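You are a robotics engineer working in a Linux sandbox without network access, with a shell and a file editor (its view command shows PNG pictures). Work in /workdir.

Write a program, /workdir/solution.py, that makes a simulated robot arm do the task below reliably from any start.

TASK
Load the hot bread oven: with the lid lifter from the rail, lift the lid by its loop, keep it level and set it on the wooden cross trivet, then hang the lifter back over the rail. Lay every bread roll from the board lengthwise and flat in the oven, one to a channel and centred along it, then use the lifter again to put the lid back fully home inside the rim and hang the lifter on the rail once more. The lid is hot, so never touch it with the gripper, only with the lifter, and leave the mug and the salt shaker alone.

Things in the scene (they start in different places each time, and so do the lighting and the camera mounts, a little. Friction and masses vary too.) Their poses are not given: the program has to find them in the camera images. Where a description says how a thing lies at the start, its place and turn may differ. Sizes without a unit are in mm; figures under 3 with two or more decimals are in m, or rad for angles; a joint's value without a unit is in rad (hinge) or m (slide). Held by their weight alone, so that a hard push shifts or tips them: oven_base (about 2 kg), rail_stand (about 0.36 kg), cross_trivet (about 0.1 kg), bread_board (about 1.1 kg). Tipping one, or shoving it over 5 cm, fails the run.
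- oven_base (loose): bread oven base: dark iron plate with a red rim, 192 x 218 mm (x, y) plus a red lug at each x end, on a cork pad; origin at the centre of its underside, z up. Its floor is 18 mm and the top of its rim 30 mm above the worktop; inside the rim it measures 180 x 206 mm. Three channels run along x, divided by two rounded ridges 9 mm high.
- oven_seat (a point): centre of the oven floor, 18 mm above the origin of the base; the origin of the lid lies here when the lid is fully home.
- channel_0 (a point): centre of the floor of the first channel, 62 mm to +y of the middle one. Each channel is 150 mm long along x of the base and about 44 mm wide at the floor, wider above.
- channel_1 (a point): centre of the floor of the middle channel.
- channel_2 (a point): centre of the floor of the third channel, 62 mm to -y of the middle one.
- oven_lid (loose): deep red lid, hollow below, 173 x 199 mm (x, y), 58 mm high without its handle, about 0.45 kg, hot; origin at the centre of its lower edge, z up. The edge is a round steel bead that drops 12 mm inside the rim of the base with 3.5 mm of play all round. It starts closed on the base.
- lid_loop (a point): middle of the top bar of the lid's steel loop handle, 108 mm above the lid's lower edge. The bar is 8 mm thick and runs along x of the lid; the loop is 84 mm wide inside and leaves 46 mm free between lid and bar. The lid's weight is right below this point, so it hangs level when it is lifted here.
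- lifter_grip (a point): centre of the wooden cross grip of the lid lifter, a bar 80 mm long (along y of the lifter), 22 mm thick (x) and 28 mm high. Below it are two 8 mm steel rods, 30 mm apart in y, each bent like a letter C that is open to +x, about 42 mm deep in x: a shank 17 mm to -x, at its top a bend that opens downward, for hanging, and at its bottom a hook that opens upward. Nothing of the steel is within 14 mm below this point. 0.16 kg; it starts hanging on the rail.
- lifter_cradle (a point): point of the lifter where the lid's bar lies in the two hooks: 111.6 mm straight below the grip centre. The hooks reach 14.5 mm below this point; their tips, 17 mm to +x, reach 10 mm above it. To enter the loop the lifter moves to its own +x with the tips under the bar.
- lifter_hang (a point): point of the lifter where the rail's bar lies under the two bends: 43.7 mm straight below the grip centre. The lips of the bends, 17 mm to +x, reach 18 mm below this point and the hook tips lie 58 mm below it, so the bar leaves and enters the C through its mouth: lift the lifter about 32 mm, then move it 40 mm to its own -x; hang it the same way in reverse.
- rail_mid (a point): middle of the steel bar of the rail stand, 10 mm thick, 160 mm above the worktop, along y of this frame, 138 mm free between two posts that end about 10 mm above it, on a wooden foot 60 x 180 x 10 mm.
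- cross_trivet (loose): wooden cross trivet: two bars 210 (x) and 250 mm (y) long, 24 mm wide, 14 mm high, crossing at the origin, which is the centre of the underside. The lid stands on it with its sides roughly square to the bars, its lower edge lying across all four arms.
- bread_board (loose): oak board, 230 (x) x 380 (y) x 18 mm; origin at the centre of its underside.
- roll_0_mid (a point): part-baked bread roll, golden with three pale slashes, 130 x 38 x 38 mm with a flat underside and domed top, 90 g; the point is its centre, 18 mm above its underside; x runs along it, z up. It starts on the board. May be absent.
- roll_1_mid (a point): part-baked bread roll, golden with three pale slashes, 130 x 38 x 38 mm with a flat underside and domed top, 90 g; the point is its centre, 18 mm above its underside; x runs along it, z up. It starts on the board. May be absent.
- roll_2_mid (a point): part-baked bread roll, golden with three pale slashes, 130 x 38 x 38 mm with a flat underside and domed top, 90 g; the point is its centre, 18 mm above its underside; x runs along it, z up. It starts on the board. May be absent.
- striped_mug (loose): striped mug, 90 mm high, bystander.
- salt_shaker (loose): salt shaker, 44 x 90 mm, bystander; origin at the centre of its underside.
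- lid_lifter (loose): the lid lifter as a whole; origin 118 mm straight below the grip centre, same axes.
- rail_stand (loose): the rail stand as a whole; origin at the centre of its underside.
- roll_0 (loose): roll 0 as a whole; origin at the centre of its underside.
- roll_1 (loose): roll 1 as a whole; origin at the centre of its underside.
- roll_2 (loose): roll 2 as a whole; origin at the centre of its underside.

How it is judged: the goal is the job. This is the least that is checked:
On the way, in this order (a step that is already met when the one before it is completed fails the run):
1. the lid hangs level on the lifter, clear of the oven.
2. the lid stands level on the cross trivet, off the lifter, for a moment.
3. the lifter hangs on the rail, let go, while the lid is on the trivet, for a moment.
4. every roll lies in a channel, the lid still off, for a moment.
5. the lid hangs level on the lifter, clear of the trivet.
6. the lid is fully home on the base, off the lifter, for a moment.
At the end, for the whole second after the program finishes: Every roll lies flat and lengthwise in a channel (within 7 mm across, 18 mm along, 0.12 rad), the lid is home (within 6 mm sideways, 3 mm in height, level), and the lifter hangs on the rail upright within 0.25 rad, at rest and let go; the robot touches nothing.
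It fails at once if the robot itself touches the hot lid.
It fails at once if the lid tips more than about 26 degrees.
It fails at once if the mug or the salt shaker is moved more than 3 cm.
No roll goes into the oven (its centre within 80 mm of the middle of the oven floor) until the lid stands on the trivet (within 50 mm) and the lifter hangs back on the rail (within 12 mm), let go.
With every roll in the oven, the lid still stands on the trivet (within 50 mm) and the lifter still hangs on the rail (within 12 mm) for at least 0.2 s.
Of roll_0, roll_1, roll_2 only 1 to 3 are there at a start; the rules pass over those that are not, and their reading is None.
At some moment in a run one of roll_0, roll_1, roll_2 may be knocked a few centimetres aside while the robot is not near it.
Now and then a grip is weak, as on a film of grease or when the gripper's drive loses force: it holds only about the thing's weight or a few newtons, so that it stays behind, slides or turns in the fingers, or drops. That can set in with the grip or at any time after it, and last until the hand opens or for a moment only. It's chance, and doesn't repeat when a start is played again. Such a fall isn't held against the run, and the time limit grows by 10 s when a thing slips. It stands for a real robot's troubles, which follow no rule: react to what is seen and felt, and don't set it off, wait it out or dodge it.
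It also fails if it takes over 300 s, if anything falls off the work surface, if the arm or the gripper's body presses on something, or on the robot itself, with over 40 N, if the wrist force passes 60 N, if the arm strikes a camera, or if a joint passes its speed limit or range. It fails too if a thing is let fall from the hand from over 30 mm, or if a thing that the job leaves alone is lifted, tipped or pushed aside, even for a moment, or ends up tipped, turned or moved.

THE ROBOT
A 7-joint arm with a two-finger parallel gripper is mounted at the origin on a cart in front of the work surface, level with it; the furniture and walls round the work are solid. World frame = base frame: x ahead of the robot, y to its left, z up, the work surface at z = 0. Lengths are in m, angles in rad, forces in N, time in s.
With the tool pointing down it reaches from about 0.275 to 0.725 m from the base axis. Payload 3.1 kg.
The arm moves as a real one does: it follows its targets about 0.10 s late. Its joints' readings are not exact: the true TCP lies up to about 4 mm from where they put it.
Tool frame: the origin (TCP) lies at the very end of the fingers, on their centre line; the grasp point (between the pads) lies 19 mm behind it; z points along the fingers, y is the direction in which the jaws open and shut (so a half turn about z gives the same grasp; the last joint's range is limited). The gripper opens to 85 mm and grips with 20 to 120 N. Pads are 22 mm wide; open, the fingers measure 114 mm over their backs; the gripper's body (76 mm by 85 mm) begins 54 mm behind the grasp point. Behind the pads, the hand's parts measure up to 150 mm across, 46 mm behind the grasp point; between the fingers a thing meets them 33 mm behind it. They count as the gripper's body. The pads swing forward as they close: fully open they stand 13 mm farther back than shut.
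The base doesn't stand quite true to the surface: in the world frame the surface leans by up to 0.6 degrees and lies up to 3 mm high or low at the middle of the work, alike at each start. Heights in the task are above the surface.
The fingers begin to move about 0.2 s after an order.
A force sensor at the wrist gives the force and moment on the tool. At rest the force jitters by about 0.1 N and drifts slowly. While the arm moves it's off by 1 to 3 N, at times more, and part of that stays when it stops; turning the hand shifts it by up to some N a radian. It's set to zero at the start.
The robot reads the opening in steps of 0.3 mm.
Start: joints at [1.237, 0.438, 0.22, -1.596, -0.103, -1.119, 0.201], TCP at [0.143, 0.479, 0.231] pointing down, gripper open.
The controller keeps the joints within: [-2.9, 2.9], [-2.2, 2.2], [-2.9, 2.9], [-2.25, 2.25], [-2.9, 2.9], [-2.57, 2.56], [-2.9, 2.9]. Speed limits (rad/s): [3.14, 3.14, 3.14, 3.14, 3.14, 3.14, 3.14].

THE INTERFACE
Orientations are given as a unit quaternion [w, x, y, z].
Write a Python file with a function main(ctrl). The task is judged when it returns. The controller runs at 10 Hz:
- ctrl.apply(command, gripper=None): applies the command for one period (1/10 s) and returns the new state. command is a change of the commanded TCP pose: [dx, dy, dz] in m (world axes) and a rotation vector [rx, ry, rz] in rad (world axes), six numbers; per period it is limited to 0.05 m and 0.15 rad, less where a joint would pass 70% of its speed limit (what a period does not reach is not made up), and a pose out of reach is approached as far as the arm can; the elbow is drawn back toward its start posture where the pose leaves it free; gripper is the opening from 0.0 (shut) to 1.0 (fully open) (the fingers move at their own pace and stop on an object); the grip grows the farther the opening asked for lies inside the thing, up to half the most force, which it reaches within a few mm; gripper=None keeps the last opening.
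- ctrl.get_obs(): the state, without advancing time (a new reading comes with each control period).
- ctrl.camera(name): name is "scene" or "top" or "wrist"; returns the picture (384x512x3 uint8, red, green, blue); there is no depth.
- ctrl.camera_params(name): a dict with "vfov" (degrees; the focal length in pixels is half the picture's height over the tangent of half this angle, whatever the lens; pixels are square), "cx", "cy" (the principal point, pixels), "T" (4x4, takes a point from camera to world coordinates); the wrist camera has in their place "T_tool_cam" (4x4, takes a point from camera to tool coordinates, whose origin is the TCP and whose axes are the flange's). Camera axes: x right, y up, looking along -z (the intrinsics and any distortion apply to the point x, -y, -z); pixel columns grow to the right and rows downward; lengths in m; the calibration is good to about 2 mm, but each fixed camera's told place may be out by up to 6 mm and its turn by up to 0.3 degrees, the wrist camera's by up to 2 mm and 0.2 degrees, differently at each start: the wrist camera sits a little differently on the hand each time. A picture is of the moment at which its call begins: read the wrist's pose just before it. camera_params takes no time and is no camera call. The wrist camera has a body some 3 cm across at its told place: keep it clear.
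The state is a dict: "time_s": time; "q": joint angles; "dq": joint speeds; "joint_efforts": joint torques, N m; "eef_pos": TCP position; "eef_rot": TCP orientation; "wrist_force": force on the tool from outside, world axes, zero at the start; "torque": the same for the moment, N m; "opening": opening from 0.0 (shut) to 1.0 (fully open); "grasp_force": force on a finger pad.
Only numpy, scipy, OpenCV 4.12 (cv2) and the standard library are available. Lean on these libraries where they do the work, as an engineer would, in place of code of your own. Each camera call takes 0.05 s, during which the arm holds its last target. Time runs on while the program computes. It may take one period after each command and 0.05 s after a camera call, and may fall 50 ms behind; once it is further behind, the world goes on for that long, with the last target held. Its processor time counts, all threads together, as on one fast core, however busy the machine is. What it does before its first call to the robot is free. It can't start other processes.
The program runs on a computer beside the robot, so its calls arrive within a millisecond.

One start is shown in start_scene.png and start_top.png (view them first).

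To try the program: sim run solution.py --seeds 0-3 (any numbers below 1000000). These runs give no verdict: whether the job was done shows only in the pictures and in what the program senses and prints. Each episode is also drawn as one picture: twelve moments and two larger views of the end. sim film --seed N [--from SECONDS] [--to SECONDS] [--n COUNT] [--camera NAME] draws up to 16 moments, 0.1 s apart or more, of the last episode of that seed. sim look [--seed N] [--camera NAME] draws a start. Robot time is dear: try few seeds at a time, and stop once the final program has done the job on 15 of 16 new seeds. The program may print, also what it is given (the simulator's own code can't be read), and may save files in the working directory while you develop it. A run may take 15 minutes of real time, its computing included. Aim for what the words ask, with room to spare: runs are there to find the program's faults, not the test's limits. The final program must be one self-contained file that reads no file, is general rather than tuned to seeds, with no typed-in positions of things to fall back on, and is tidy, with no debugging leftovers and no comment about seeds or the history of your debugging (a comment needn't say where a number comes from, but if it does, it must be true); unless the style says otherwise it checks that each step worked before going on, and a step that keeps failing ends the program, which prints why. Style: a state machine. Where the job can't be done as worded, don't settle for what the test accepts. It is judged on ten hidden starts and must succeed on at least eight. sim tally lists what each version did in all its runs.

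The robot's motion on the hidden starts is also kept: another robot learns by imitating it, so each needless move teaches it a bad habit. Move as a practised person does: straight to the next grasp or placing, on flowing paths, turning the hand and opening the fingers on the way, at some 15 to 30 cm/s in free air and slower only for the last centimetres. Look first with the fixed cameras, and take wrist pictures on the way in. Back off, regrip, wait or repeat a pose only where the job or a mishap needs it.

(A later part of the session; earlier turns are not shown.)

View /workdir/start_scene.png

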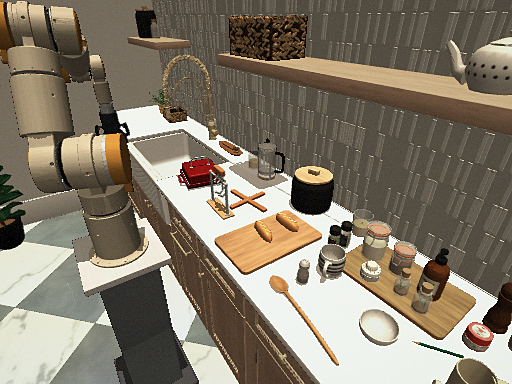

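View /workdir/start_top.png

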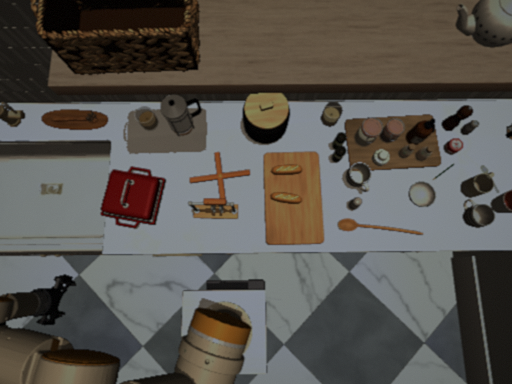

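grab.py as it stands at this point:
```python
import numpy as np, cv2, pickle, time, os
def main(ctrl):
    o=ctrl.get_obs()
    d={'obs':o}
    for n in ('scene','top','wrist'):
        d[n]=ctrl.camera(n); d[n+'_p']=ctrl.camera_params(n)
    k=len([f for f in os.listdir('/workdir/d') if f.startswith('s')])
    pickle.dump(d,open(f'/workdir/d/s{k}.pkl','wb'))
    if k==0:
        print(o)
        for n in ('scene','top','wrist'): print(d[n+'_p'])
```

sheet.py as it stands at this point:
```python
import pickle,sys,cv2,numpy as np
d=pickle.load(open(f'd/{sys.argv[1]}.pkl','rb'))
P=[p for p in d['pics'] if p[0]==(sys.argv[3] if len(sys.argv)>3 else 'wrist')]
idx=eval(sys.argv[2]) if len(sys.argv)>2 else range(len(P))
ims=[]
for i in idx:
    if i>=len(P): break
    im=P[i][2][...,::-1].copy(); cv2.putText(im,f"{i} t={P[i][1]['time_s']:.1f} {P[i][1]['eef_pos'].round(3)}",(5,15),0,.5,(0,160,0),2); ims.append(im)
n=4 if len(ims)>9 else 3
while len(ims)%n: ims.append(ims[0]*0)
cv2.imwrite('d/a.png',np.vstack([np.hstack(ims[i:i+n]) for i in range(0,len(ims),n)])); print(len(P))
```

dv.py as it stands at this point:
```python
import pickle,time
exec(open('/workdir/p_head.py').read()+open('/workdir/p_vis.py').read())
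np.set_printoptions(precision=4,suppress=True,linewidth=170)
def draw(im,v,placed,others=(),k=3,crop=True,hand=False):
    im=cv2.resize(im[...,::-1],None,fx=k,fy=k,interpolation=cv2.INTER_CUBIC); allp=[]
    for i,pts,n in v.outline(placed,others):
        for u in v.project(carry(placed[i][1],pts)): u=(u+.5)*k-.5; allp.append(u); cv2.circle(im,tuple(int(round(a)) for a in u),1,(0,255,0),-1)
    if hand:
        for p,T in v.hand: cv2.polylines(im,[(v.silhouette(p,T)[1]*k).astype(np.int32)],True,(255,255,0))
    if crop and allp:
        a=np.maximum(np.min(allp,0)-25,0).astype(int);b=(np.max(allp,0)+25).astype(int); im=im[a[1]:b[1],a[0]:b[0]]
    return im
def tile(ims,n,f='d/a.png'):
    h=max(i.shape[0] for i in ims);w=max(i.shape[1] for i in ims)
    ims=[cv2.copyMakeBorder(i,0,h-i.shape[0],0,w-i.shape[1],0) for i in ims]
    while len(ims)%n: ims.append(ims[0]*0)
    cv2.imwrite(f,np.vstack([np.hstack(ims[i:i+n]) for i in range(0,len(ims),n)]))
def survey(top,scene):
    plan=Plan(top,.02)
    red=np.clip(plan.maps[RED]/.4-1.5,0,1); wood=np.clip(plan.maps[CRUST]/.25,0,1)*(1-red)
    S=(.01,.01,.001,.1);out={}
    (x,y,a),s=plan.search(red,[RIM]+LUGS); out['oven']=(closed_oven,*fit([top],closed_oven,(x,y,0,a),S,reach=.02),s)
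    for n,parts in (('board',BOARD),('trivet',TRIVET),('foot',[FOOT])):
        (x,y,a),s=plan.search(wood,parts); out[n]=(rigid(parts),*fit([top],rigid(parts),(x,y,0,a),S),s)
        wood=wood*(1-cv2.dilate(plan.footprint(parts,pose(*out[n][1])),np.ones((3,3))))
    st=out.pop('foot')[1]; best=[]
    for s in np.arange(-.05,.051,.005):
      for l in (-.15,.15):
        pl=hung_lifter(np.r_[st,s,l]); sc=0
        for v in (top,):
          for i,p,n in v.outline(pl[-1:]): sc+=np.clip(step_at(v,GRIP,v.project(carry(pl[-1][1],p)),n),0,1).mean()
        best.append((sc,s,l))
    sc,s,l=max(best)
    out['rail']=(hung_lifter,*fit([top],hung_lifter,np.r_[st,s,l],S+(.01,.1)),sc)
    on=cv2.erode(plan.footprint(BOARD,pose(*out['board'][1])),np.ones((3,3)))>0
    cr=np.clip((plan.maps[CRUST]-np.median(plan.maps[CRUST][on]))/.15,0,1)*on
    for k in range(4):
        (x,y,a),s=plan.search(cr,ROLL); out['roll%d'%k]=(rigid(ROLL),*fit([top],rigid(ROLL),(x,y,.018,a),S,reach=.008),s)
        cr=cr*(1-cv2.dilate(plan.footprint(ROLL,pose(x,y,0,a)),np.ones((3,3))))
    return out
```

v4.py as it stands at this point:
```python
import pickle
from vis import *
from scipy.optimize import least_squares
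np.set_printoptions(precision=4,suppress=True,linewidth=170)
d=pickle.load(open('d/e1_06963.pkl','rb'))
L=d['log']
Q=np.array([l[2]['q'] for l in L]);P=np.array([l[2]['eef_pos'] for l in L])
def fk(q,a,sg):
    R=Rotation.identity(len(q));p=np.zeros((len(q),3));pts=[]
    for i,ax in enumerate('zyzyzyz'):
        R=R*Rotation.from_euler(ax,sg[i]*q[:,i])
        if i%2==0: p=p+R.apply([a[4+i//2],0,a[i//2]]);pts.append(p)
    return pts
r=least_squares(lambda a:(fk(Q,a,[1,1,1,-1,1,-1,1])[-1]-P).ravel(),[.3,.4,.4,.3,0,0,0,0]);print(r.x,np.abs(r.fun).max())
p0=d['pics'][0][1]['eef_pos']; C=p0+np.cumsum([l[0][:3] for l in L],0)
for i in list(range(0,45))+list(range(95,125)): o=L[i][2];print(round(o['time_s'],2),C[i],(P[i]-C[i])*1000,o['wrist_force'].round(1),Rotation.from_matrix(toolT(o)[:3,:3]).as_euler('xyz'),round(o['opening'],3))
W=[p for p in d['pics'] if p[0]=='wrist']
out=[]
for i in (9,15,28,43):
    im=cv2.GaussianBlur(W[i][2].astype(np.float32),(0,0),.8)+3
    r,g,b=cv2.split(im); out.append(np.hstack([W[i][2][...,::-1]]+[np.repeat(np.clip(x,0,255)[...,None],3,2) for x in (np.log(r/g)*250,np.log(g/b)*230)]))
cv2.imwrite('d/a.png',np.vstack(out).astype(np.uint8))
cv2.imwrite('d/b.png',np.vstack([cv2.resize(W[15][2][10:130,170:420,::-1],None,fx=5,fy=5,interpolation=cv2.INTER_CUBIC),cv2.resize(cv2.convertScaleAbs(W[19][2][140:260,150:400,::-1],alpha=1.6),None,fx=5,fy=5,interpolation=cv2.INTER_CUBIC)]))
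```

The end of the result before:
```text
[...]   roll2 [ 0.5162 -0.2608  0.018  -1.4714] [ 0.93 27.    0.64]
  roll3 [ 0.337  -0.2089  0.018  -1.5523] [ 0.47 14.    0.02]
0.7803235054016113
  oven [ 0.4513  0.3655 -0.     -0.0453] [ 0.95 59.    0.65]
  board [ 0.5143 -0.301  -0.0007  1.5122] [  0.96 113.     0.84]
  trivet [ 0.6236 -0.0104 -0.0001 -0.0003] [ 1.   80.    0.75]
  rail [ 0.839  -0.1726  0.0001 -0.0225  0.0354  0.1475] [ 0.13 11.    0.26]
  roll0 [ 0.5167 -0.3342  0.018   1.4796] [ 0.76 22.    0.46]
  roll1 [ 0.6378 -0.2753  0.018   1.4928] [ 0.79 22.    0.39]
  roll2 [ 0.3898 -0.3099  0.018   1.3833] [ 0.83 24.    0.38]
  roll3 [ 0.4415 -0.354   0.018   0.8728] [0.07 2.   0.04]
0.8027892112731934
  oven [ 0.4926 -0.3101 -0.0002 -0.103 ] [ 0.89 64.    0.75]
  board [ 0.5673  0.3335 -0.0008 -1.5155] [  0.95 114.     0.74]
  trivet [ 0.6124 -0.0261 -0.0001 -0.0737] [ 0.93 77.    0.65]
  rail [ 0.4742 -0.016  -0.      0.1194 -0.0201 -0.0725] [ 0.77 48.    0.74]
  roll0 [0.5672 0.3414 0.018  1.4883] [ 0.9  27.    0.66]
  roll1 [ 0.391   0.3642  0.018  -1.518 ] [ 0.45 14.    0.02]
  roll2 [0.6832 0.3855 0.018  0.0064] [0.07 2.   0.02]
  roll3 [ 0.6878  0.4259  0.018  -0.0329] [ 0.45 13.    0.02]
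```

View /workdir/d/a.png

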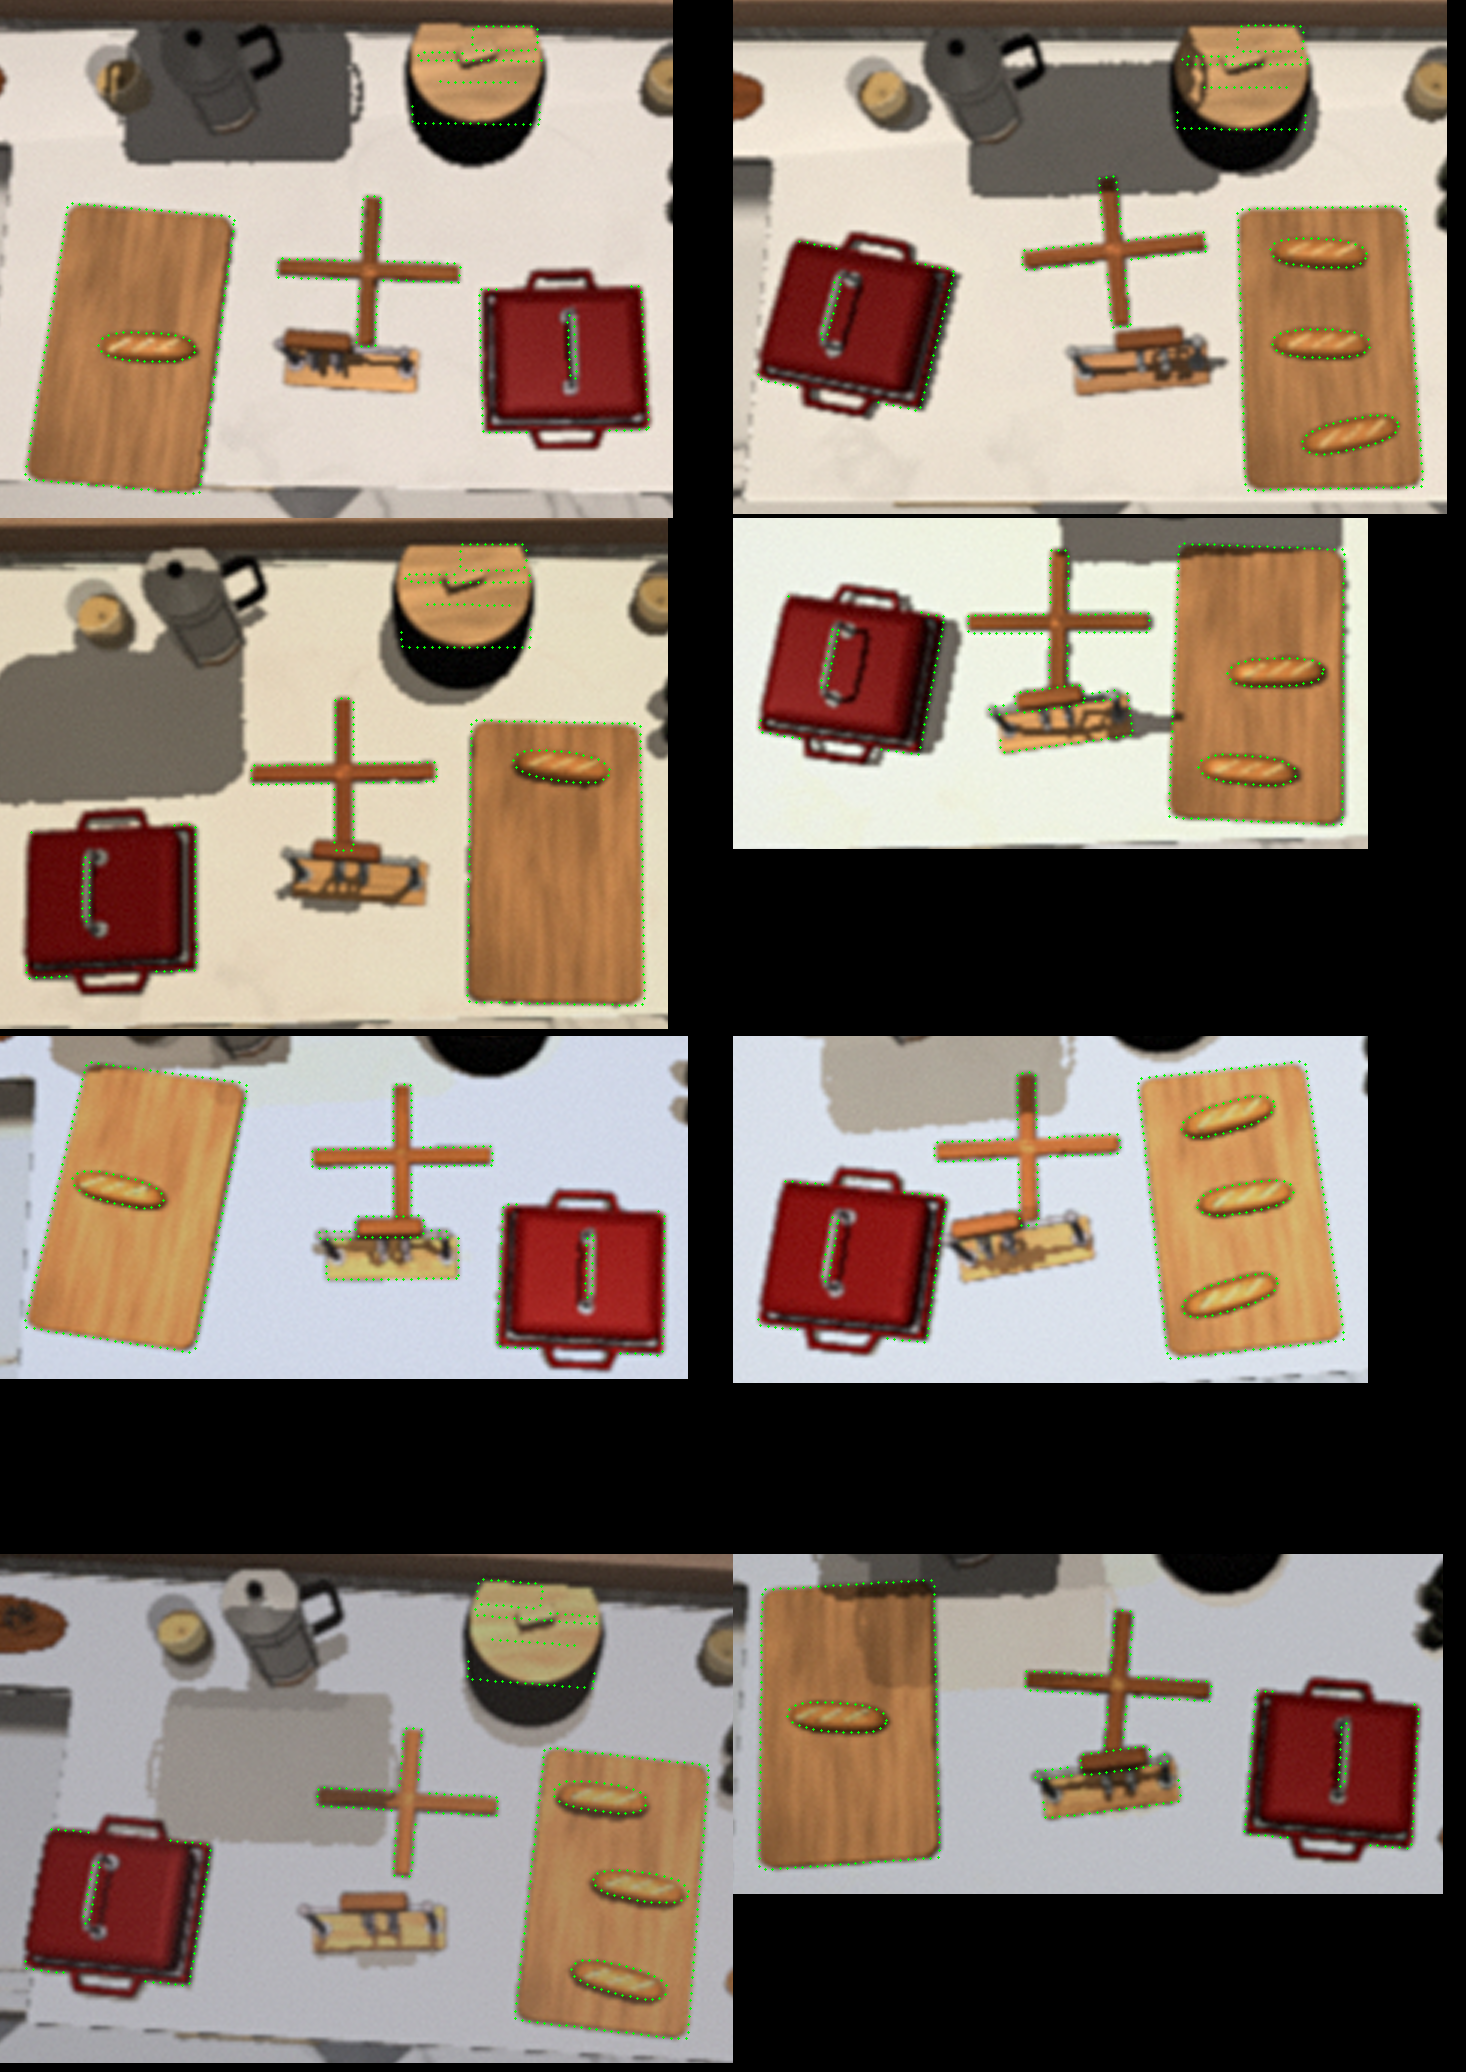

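```bash
cd /workdir; sed -i 's/    S=(.01,.01,.001,.1);out={}/    S=(.01,.01,.001,.1);out={}; wood*=np.hypot(plan.xs[None],plan.ys[:,None])<.8/' dv.py; cat > t2.py <<'E'
from dv import *
import sys
d=pickle.load(open(f'd/{sys.argv[1]}.pkl','rb'))
n,o,im,p=d['pics'][0]; S=survey(View(im,p,o),None)
W=[p for p in d['pics'] if p[0]=='wrist']
ims=[]
for name,idx,sg,show in (('rail',range(3,22),(.01,.01,.005,.1,.02,.1),(6,9,15,19)),('trivet',range(3,22,2),(.01,.01,.01,.1),(9,)),('oven',[2,3]+list(range(21,34)),(.01,.01,.01,.1),(22,25,28)),('board',range(36,48),(.01,.01,.01,.1),(39,)),('roll0',range(37,48),(.01,.01,.005,.1),(43,45,47))):
    m,x=S[name][:2]; print(name,x)
    for i in idx:
        n,o,im,p=W[i]; t=time.time(); v=View(im,p,o); y,fr,k=fit([v],m,x,sg,reach=.016); t=time.time()-t
        print(' ',i,o['eef_pos'].round(3),round(np.linalg.norm(o['dq']),2),y,round(fr,2),k,round(t,3))
        if i in show: ims.append(draw(im,v,m(y),hand=True,k=3)[:620,:620])
tile(ims,4)
E
python3 t2.py e1_06963
```

View /workdir/d/a.png

```text
rail [ 0.4721 -0.0389 -0.0001  0.0867 -0.0213 -0.0679]
  3 [0.349 0.149 0.304] 1.63 [ 0.4713 -0.0403 -0.004   0.0991 -0.0213 -0.0679] 1.0 32 0.028
  4 [0.414 0.041 0.327] 0.96 [ 0.4706 -0.0386 -0.0024  0.0891 -0.0222  0.0096] 0.89 124 0.036
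  5 [0.439 0.003 0.334] 0.21 [ 0.4703 -0.0383 -0.0034  0.0904 -0.0222  0.0066] 0.89 151 0.037
  6 [0.442 0.001 0.333] 0.11 [ 0.4704 -0.0382 -0.0037  0.0899 -0.0222  0.0055] 0.87 150 0.038
  7 [0.441 0.001 0.323] 0.38 [ 0.4703 -0.0382 -0.003   0.0907 -0.0222  0.0064] 0.89 154 0.037
  8 [0.441 0.001 0.275] 0.32 [ 0.4703 -0.0383 -0.0028  0.0896 -0.0224  0.0062] 0.85 150 0.038
  9 [0.441 0.001 0.262] 0.05 [ 0.4704 -0.0383 -0.0026  0.0905 -0.0226  0.0077] 0.84 146 0.036
  10 [0.439 0.001 0.264] 0.41 [ 0.4702 -0.0384 -0.003   0.0904 -0.0227  0.0055] 0.83 148 0.039
  11 [ 0.423 -0.002  0.264] 1.24 [ 0.4695 -0.0384 -0.0026  0.0901 -0.0224  0.0079] 0.81 161 0.037
  12 [ 0.394 -0.002  0.264] 1.45 [ 0.4684 -0.038  -0.0024  0.0917 -0.0223  0.0087] 0.87 215 0.041
  13 [ 0.37  -0.002  0.265] 0.83 [ 0.468  -0.0373 -0.0015  0.0921 -0.0217  0.0049] 0.93 227 0.038
  14 [ 0.361 -0.001  0.264] 0.1 [ 0.4679 -0.0368 -0.0015  0.0914 -0.0217  0.0044] 0.86 193 0.039
  15 [0.361 0.001 0.264] 0.08 [ 0.4679 -0.0368 -0.0016  0.0915 -0.0218  0.005 ] 0.85 191 0.038
  16 [0.378 0.001 0.27 ] 0.58 [ 0.4676 -0.0369 -0.0018  0.0932 -0.0217  0.0051] 0.92 221 0.039
  17 [0.455 0.001 0.291] 0.92 [ 0.4663 -0.0371 -0.003   0.0946 -0.0218  0.    ] 0.83 171 0.037
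  18 [0.501 0.001 0.303] 0.12 [ 0.4658 -0.0373 -0.0024  0.0959 -0.0216 -0.0162] 0.58 138 0.037
  19 [0.502 0.001 0.303] 0.08 [ 0.4657 -0.0372 -0.0031  0.0953 -0.0215 -0.0187] 0.58 137 0.036
  20 [0.503 0.007 0.304] 0.22 [ 0.4656 -0.0371 -0.0028  0.0962 -0.0219 -0.0088] 0.61 152 0.038
  21 [0.509 0.074 0.306] 0.68 [ 0.4651 -0.0373 -0.0041  0.0958 -0.0232 -0.0118] 0.62 154 0.039
trivet [ 0.6312 -0.0008 -0.0001  0.1007]
  3 [0.349 0.149 0.304] 1.63 [ 0.6383 -0.0027 -0.0106  0.12  ] 0.96 140 0.027
  5 [0.439 0.003 0.334] 0.21 [ 0.6353  0.0006 -0.0092  0.1137] 0.99 196 0.025
  7 [0.441 0.001 0.323] 0.38 [ 0.6356  0.0006 -0.0093  0.1135] 0.98 194 0.027
  9 [0.441 0.001 0.262] 0.05 [ 0.6361  0.0001 -0.0098  0.1131] 0.94 191 0.025
  11 [ 0.423 -0.002  0.264] 1.24 [ 0.6342  0.0005 -0.0076  0.1133] 0.97 203 0.028
  13 [ 0.37  -0.002  0.265] 0.83 [ 0.632   0.0021 -0.0087  0.1092] 1.0 32 0.02
  15 [0.361 0.001 0.264] 0.08 [ 0.6318  0.0025 -0.0072  0.1076] 1.0 25 0.021
  17 [0.455 0.001 0.291] 0.92 [ 0.6305  0.0028 -0.0074  0.1117] 0.98 165 0.026
  19 [0.502 0.001 0.303] 0.08 [ 0.6294  0.0029 -0.0069  0.1127] 1.0 196 0.028
  21 [0.509 0.074 0.306] 0.68 [ 0.6294  0.0018 -0.0093  0.1128] 1.0 200 0.027
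oven [ 0.5276  0.34   -0.0001 -0.1943]
  2 [0.263 0.292 0.273] 1.54 [ 0.5256  0.343   0.0001 -0.1876] 0.85 77 0.034
  3 [0.349 0.149 0.304] 1.63 [ 0.5421  0.3538  0.0042 -0.1876] 0.75 38 0.029
  21 [0.509 0.074 0.306] 0.68 [ 0.5226  0.3417  0.0059 -0.1862] 0.92 99 0.031
  22 [0.522 0.183 0.306] 0.88 [ 0.5223  0.3427  0.005  -0.1863] 0.74 98 0.032
  23 [0.533 0.275 0.305] 0.61 [ 0.5223  0.3431  0.     -0.1876] 0.89 89 0.032
  24 [0.537 0.305 0.304] 0.05 [ 0.5222  0.343   0.0023 -0.1879] 0.91 117 0.031
  25 [0.537 0.308 0.304] 0.01 [ 0.5222  0.343   0.002  -0.1878] 0.9 117 0.033
  26 [0.538 0.307 0.291] 0.43 [ 0.5222  0.3428  0.0028 -0.1891] 0.89 117 0.031
  27 [0.54  0.302 0.236] 0.32 [ 0.5224  0.3423 -0.0003 -0.1884] 0.85 94 0.032
  28 [0.538 0.305 0.224] 0.0 [ 0.5224  0.3423 -0.0008 -0.189 ] 0.87 92 0.029
  29 [0.535 0.306 0.233] 0.4 [ 0.5223  0.3423 -0.0011 -0.1867] 0.87 86 0.032
  30 [0.536 0.308 0.291] 0.37 [ 0.5222  0.3429  0.0026 -0.1889] 0.9 119 0.029
  31 [0.538 0.306 0.304] 0.01 [ 0.5222  0.3429  0.0024 -0.1888] 0.92 121 0.03
  32 [0.537 0.299 0.305] 0.32 [ 0.5222  0.3429  0.0008 -0.1858] 0.9 111 0.03
  33 [0.534 0.251 0.304] 1.04 [ 0.5224  0.3428  0.0011 -0.1877] 0.88 94 0.029
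board [ 0.4995 -0.2882 -0.0009 -1.5565]
  36 [ 0.51  -0.144  0.307] 1.57 [ 0.502  -0.2889 -0.0047 -1.5462] 0.92 60 0.018
  37 [ 0.503 -0.249  0.307] 0.92 [ 0.5011 -0.2879 -0.0004 -1.5463] 0.93 79 0.02
  38 [ 0.5   -0.295  0.307] 0.25 [ 0.5012 -0.2878 -0.0004 -1.5461] 0.95 112 0.019
  39 [ 0.5   -0.301  0.304] 0.02 [ 0.5013 -0.2878 -0.0004 -1.5462] 0.94 113 0.02
  40 [ 0.502 -0.3    0.293] 0.39 [ 0.5012 -0.2878 -0.0003 -1.5463] 0.94 108 0.019
  41 [ 0.502 -0.298  0.222] 0.7 [ 0.5011 -0.2877 -0.0003 -1.5473] 0.93 79 0.02
  42 [ 0.501 -0.297  0.143] 0.38 [ 0.5008 -0.2876 -0.0003 -1.5483] 0.94 76 0.018
  43 [ 0.5   -0.299  0.123] 0.02 [ 0.5007 -0.2875 -0.0004 -1.5482] 0.93 76 0.021
  44 [ 0.51  -0.3    0.124] 0.38 [ 0.5007 -0.2875 -0.0003 -1.5481] 0.93 75 0.018
  45 [ 0.564 -0.299  0.123] 0.95 [ 0.5013 -0.2873 -0.0013 -1.5484] 0.96 52 0.019
  46 [ 0.625 -0.298  0.122] 0.77 [ 0.5006 -0.2874 -0.001  -1.5485] 0.96 43 0.018
  47 [ 0.642 -0.299  0.124] 0.01 [ 0.5005 -0.2874 -0.0011 -1.5489] 0.95 41 0.019
roll0 [ 0.3772 -0.311   0.018  -1.3517]
  37 [ 0.503 -0.249  0.307] 0.92 [ 0.3832 -0.3113  0.0284 -1.363 ] 0.95 60 0.018
  38 [ 0.5   -0.295  0.307] 0.25 [ 0.3812 -0.3119  0.0237 -1.3563] 0.93 71 0.02
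  39 [ 0.5   -0.301  0.304] 0.02 [ 0.3817 -0.3115  0.0249 -1.3552] 0.9 70 0.018
  40 [ 0.502 -0.3    0.293] 0.39 [ 0.3821 -0.3116  0.0259 -1.3544] 0.89 71 0.019
  41 [ 0.502 -0.298  0.222] 0.7 [ 0.3851 -0.3117  0.0319 -1.3658] 0.88 74 0.017
  42 [ 0.501 -0.297  0.143] 0.38 [ 0.3809 -0.3127  0.0181 -1.3743] 0.59 51 0.019
  43 [ 0.5   -0.299  0.123] 0.02 [ 0.3806 -0.3127  0.0171 -1.3709] 0.66 58 0.018
  44 [ 0.51  -0.3    0.124] 0.38 [ 0.3809 -0.3127  0.0173 -1.3676] 0.66 57 0.021
  45 [ 0.564 -0.299  0.123] 0.95 [ 0.3809 -0.3128  0.0172 -1.3707] 0.78 56 0.019
  46 [ 0.625 -0.298  0.122] 0.77 [ 0.3823 -0.3188  0.0179 -1.3573] 1.0 18 0.019
  47 [ 0.642 -0.299  0.124] 0.01 [ 0.3772 -0.311   0.018  -1.3517] 0.0 0 0.009
```

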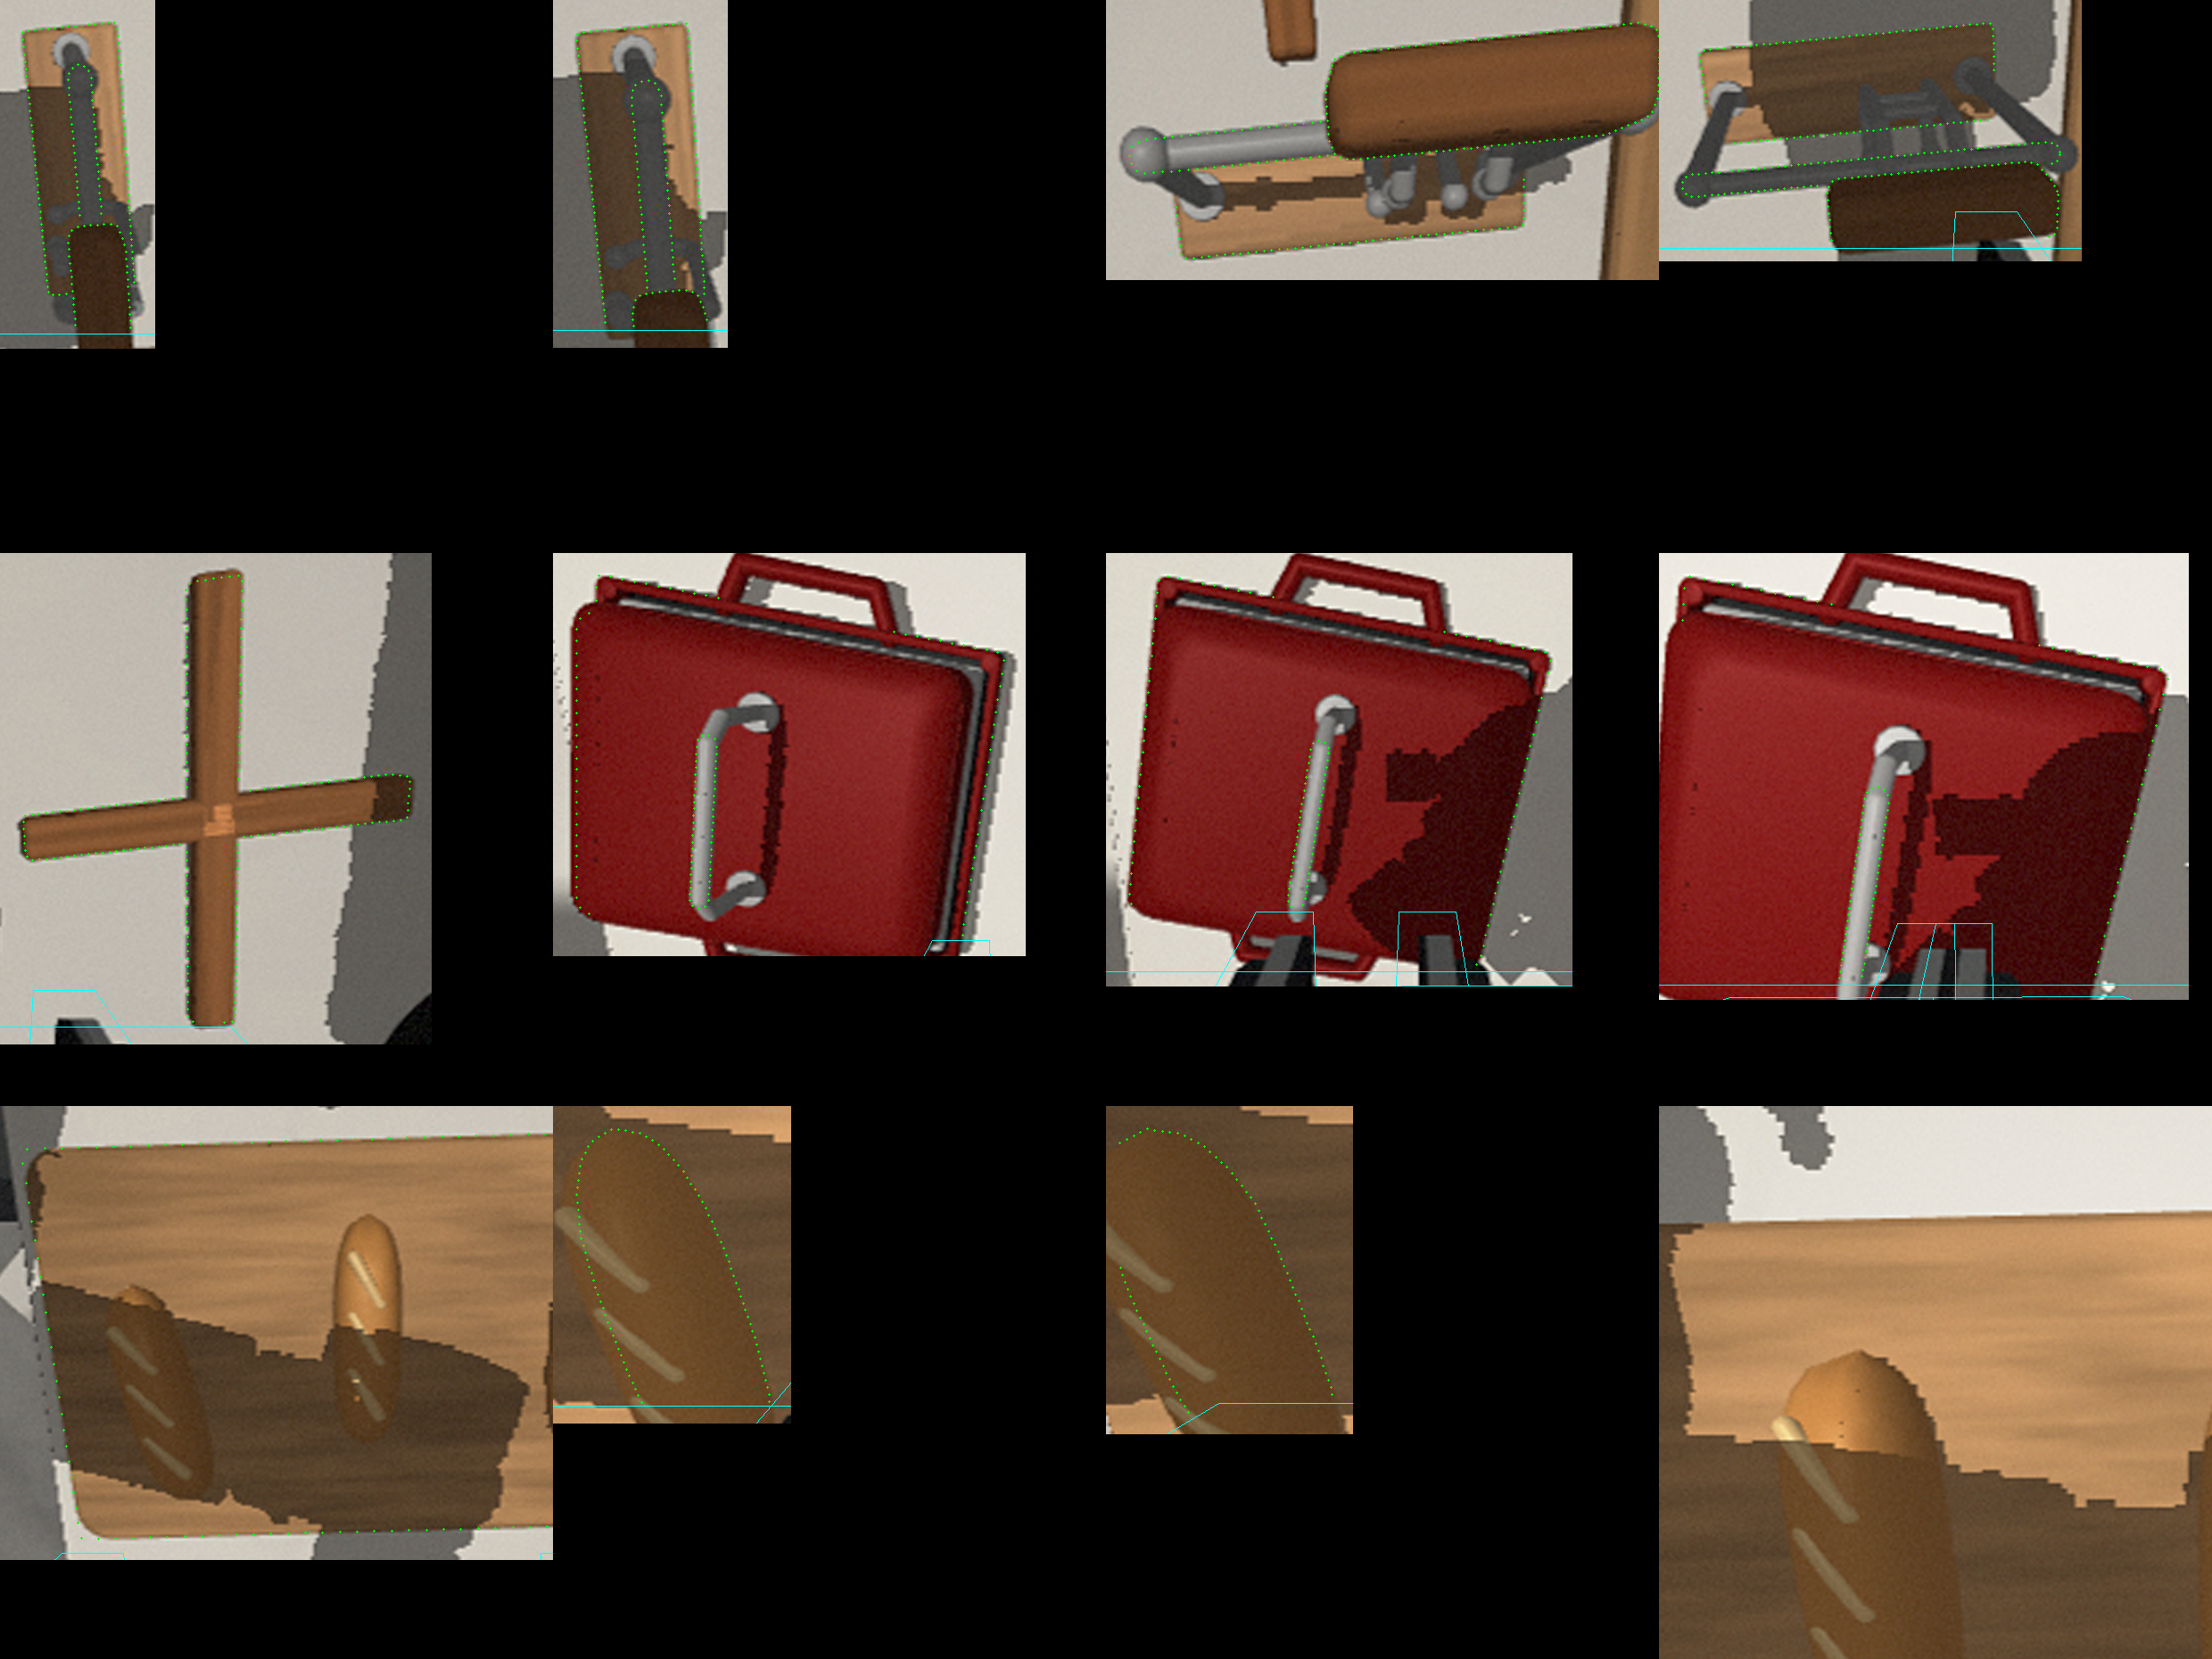

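```bash
cd /workdir; cat > t3.py <<'E'
from dv import *
from scipy.optimize import minimize
d=pickle.load(open('d/e1_06963.pkl','rb'))
W=[p for p in d['pics'] if p[0]=='wrist']
def V(i):
    v=View(W[i][2],W[i][3],W[i][1]); v.hand=v.hand[1::2]; v.raw=W[i][2]; return v
def mk(s):
    p,q,zc,e,w,h=s; R=[]
    for x in (-65,-63,-59,-53,-45,-35,-18,0,18,35,45,53,59,63,65):
        k=(1-abs(x/65)**p)**q
        for a in np.linspace(0,2*np.pi,20,endpoint=False):
            c,sn=np.cos(a),np.sin(a); R.append((x,w*k*np.sign(c)*abs(c)**e,max(0,zc+(h-zc)*k*np.sign(sn)*abs(sn)**e)))
    return [Part(np.array(R)*MM,CRUST,.12)]
vs=[V(i) for i in (41,42,43,45,46,47)]
def res(z,show=False):
    m=rigid(mk(z[:6]));r=[];ims=[]
    for k in range(2):
      for v in vs:
        pl=m((z[6+3*k]/1e3,z[7+3*k]/1e3,.0175,z[8+3*k]/50))
        for i,p,n in v.outline(pl):
            uv=v.project(carry(pl[0][1],p)); r.append(np.mean([np.clip(step_at(v,pl[0][0],uv+o*n,n),0,1.5).mean()*w for o,w in((-1,.5),(0,1),(1,.5))]))
        if show: ims.append(draw(v.raw,v,pl,k=3))
    if show: tile(ims,6)
    return -np.mean(r)
z=np.array([3,.4,18,.9,19.5,39,498,-277,-1.59*50,622,-277,1.51*50])
r=minimize(res,z,method='Powell',options=dict(maxiter=4,direc=np.diag([.3,.05,2,.05,.5,1,1,1,.5,1,1,.5]),xtol=1e-2));print(r.x,r.fun);res(r.x,True)
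E
python3 t3.py; sed -i "s/k=len.*/k=int(abs(d['top_p']['T'][0][3])*1e7)%100000+100/; s/if k==0:/print(k)\n    if 0:/" grab.py; sim run grab.py --seeds 100-131 | grep -A0 -E "^    [0-9]+" | tr -d '\n'
```

View /workdir/d/a.png

```text
[   3.3438    0.622    14.7429    0.9006   19.5377   43.382   497.9167 -276.8468  -79.3789  621.084  -278.2598   75.9398] -0.7891073
    96170--    12606--    70988--    68936--    60290--    76642--    70979--    74116--    94636--    99804--    73976--    69497--    1852--    12582--    67728--    43128--    25382--    82353--    58019--    5300--    83647--    63051--    64960--    21799--    11672--    41993--    54053--    29279--    90646--    25493--    18488--    17650
```

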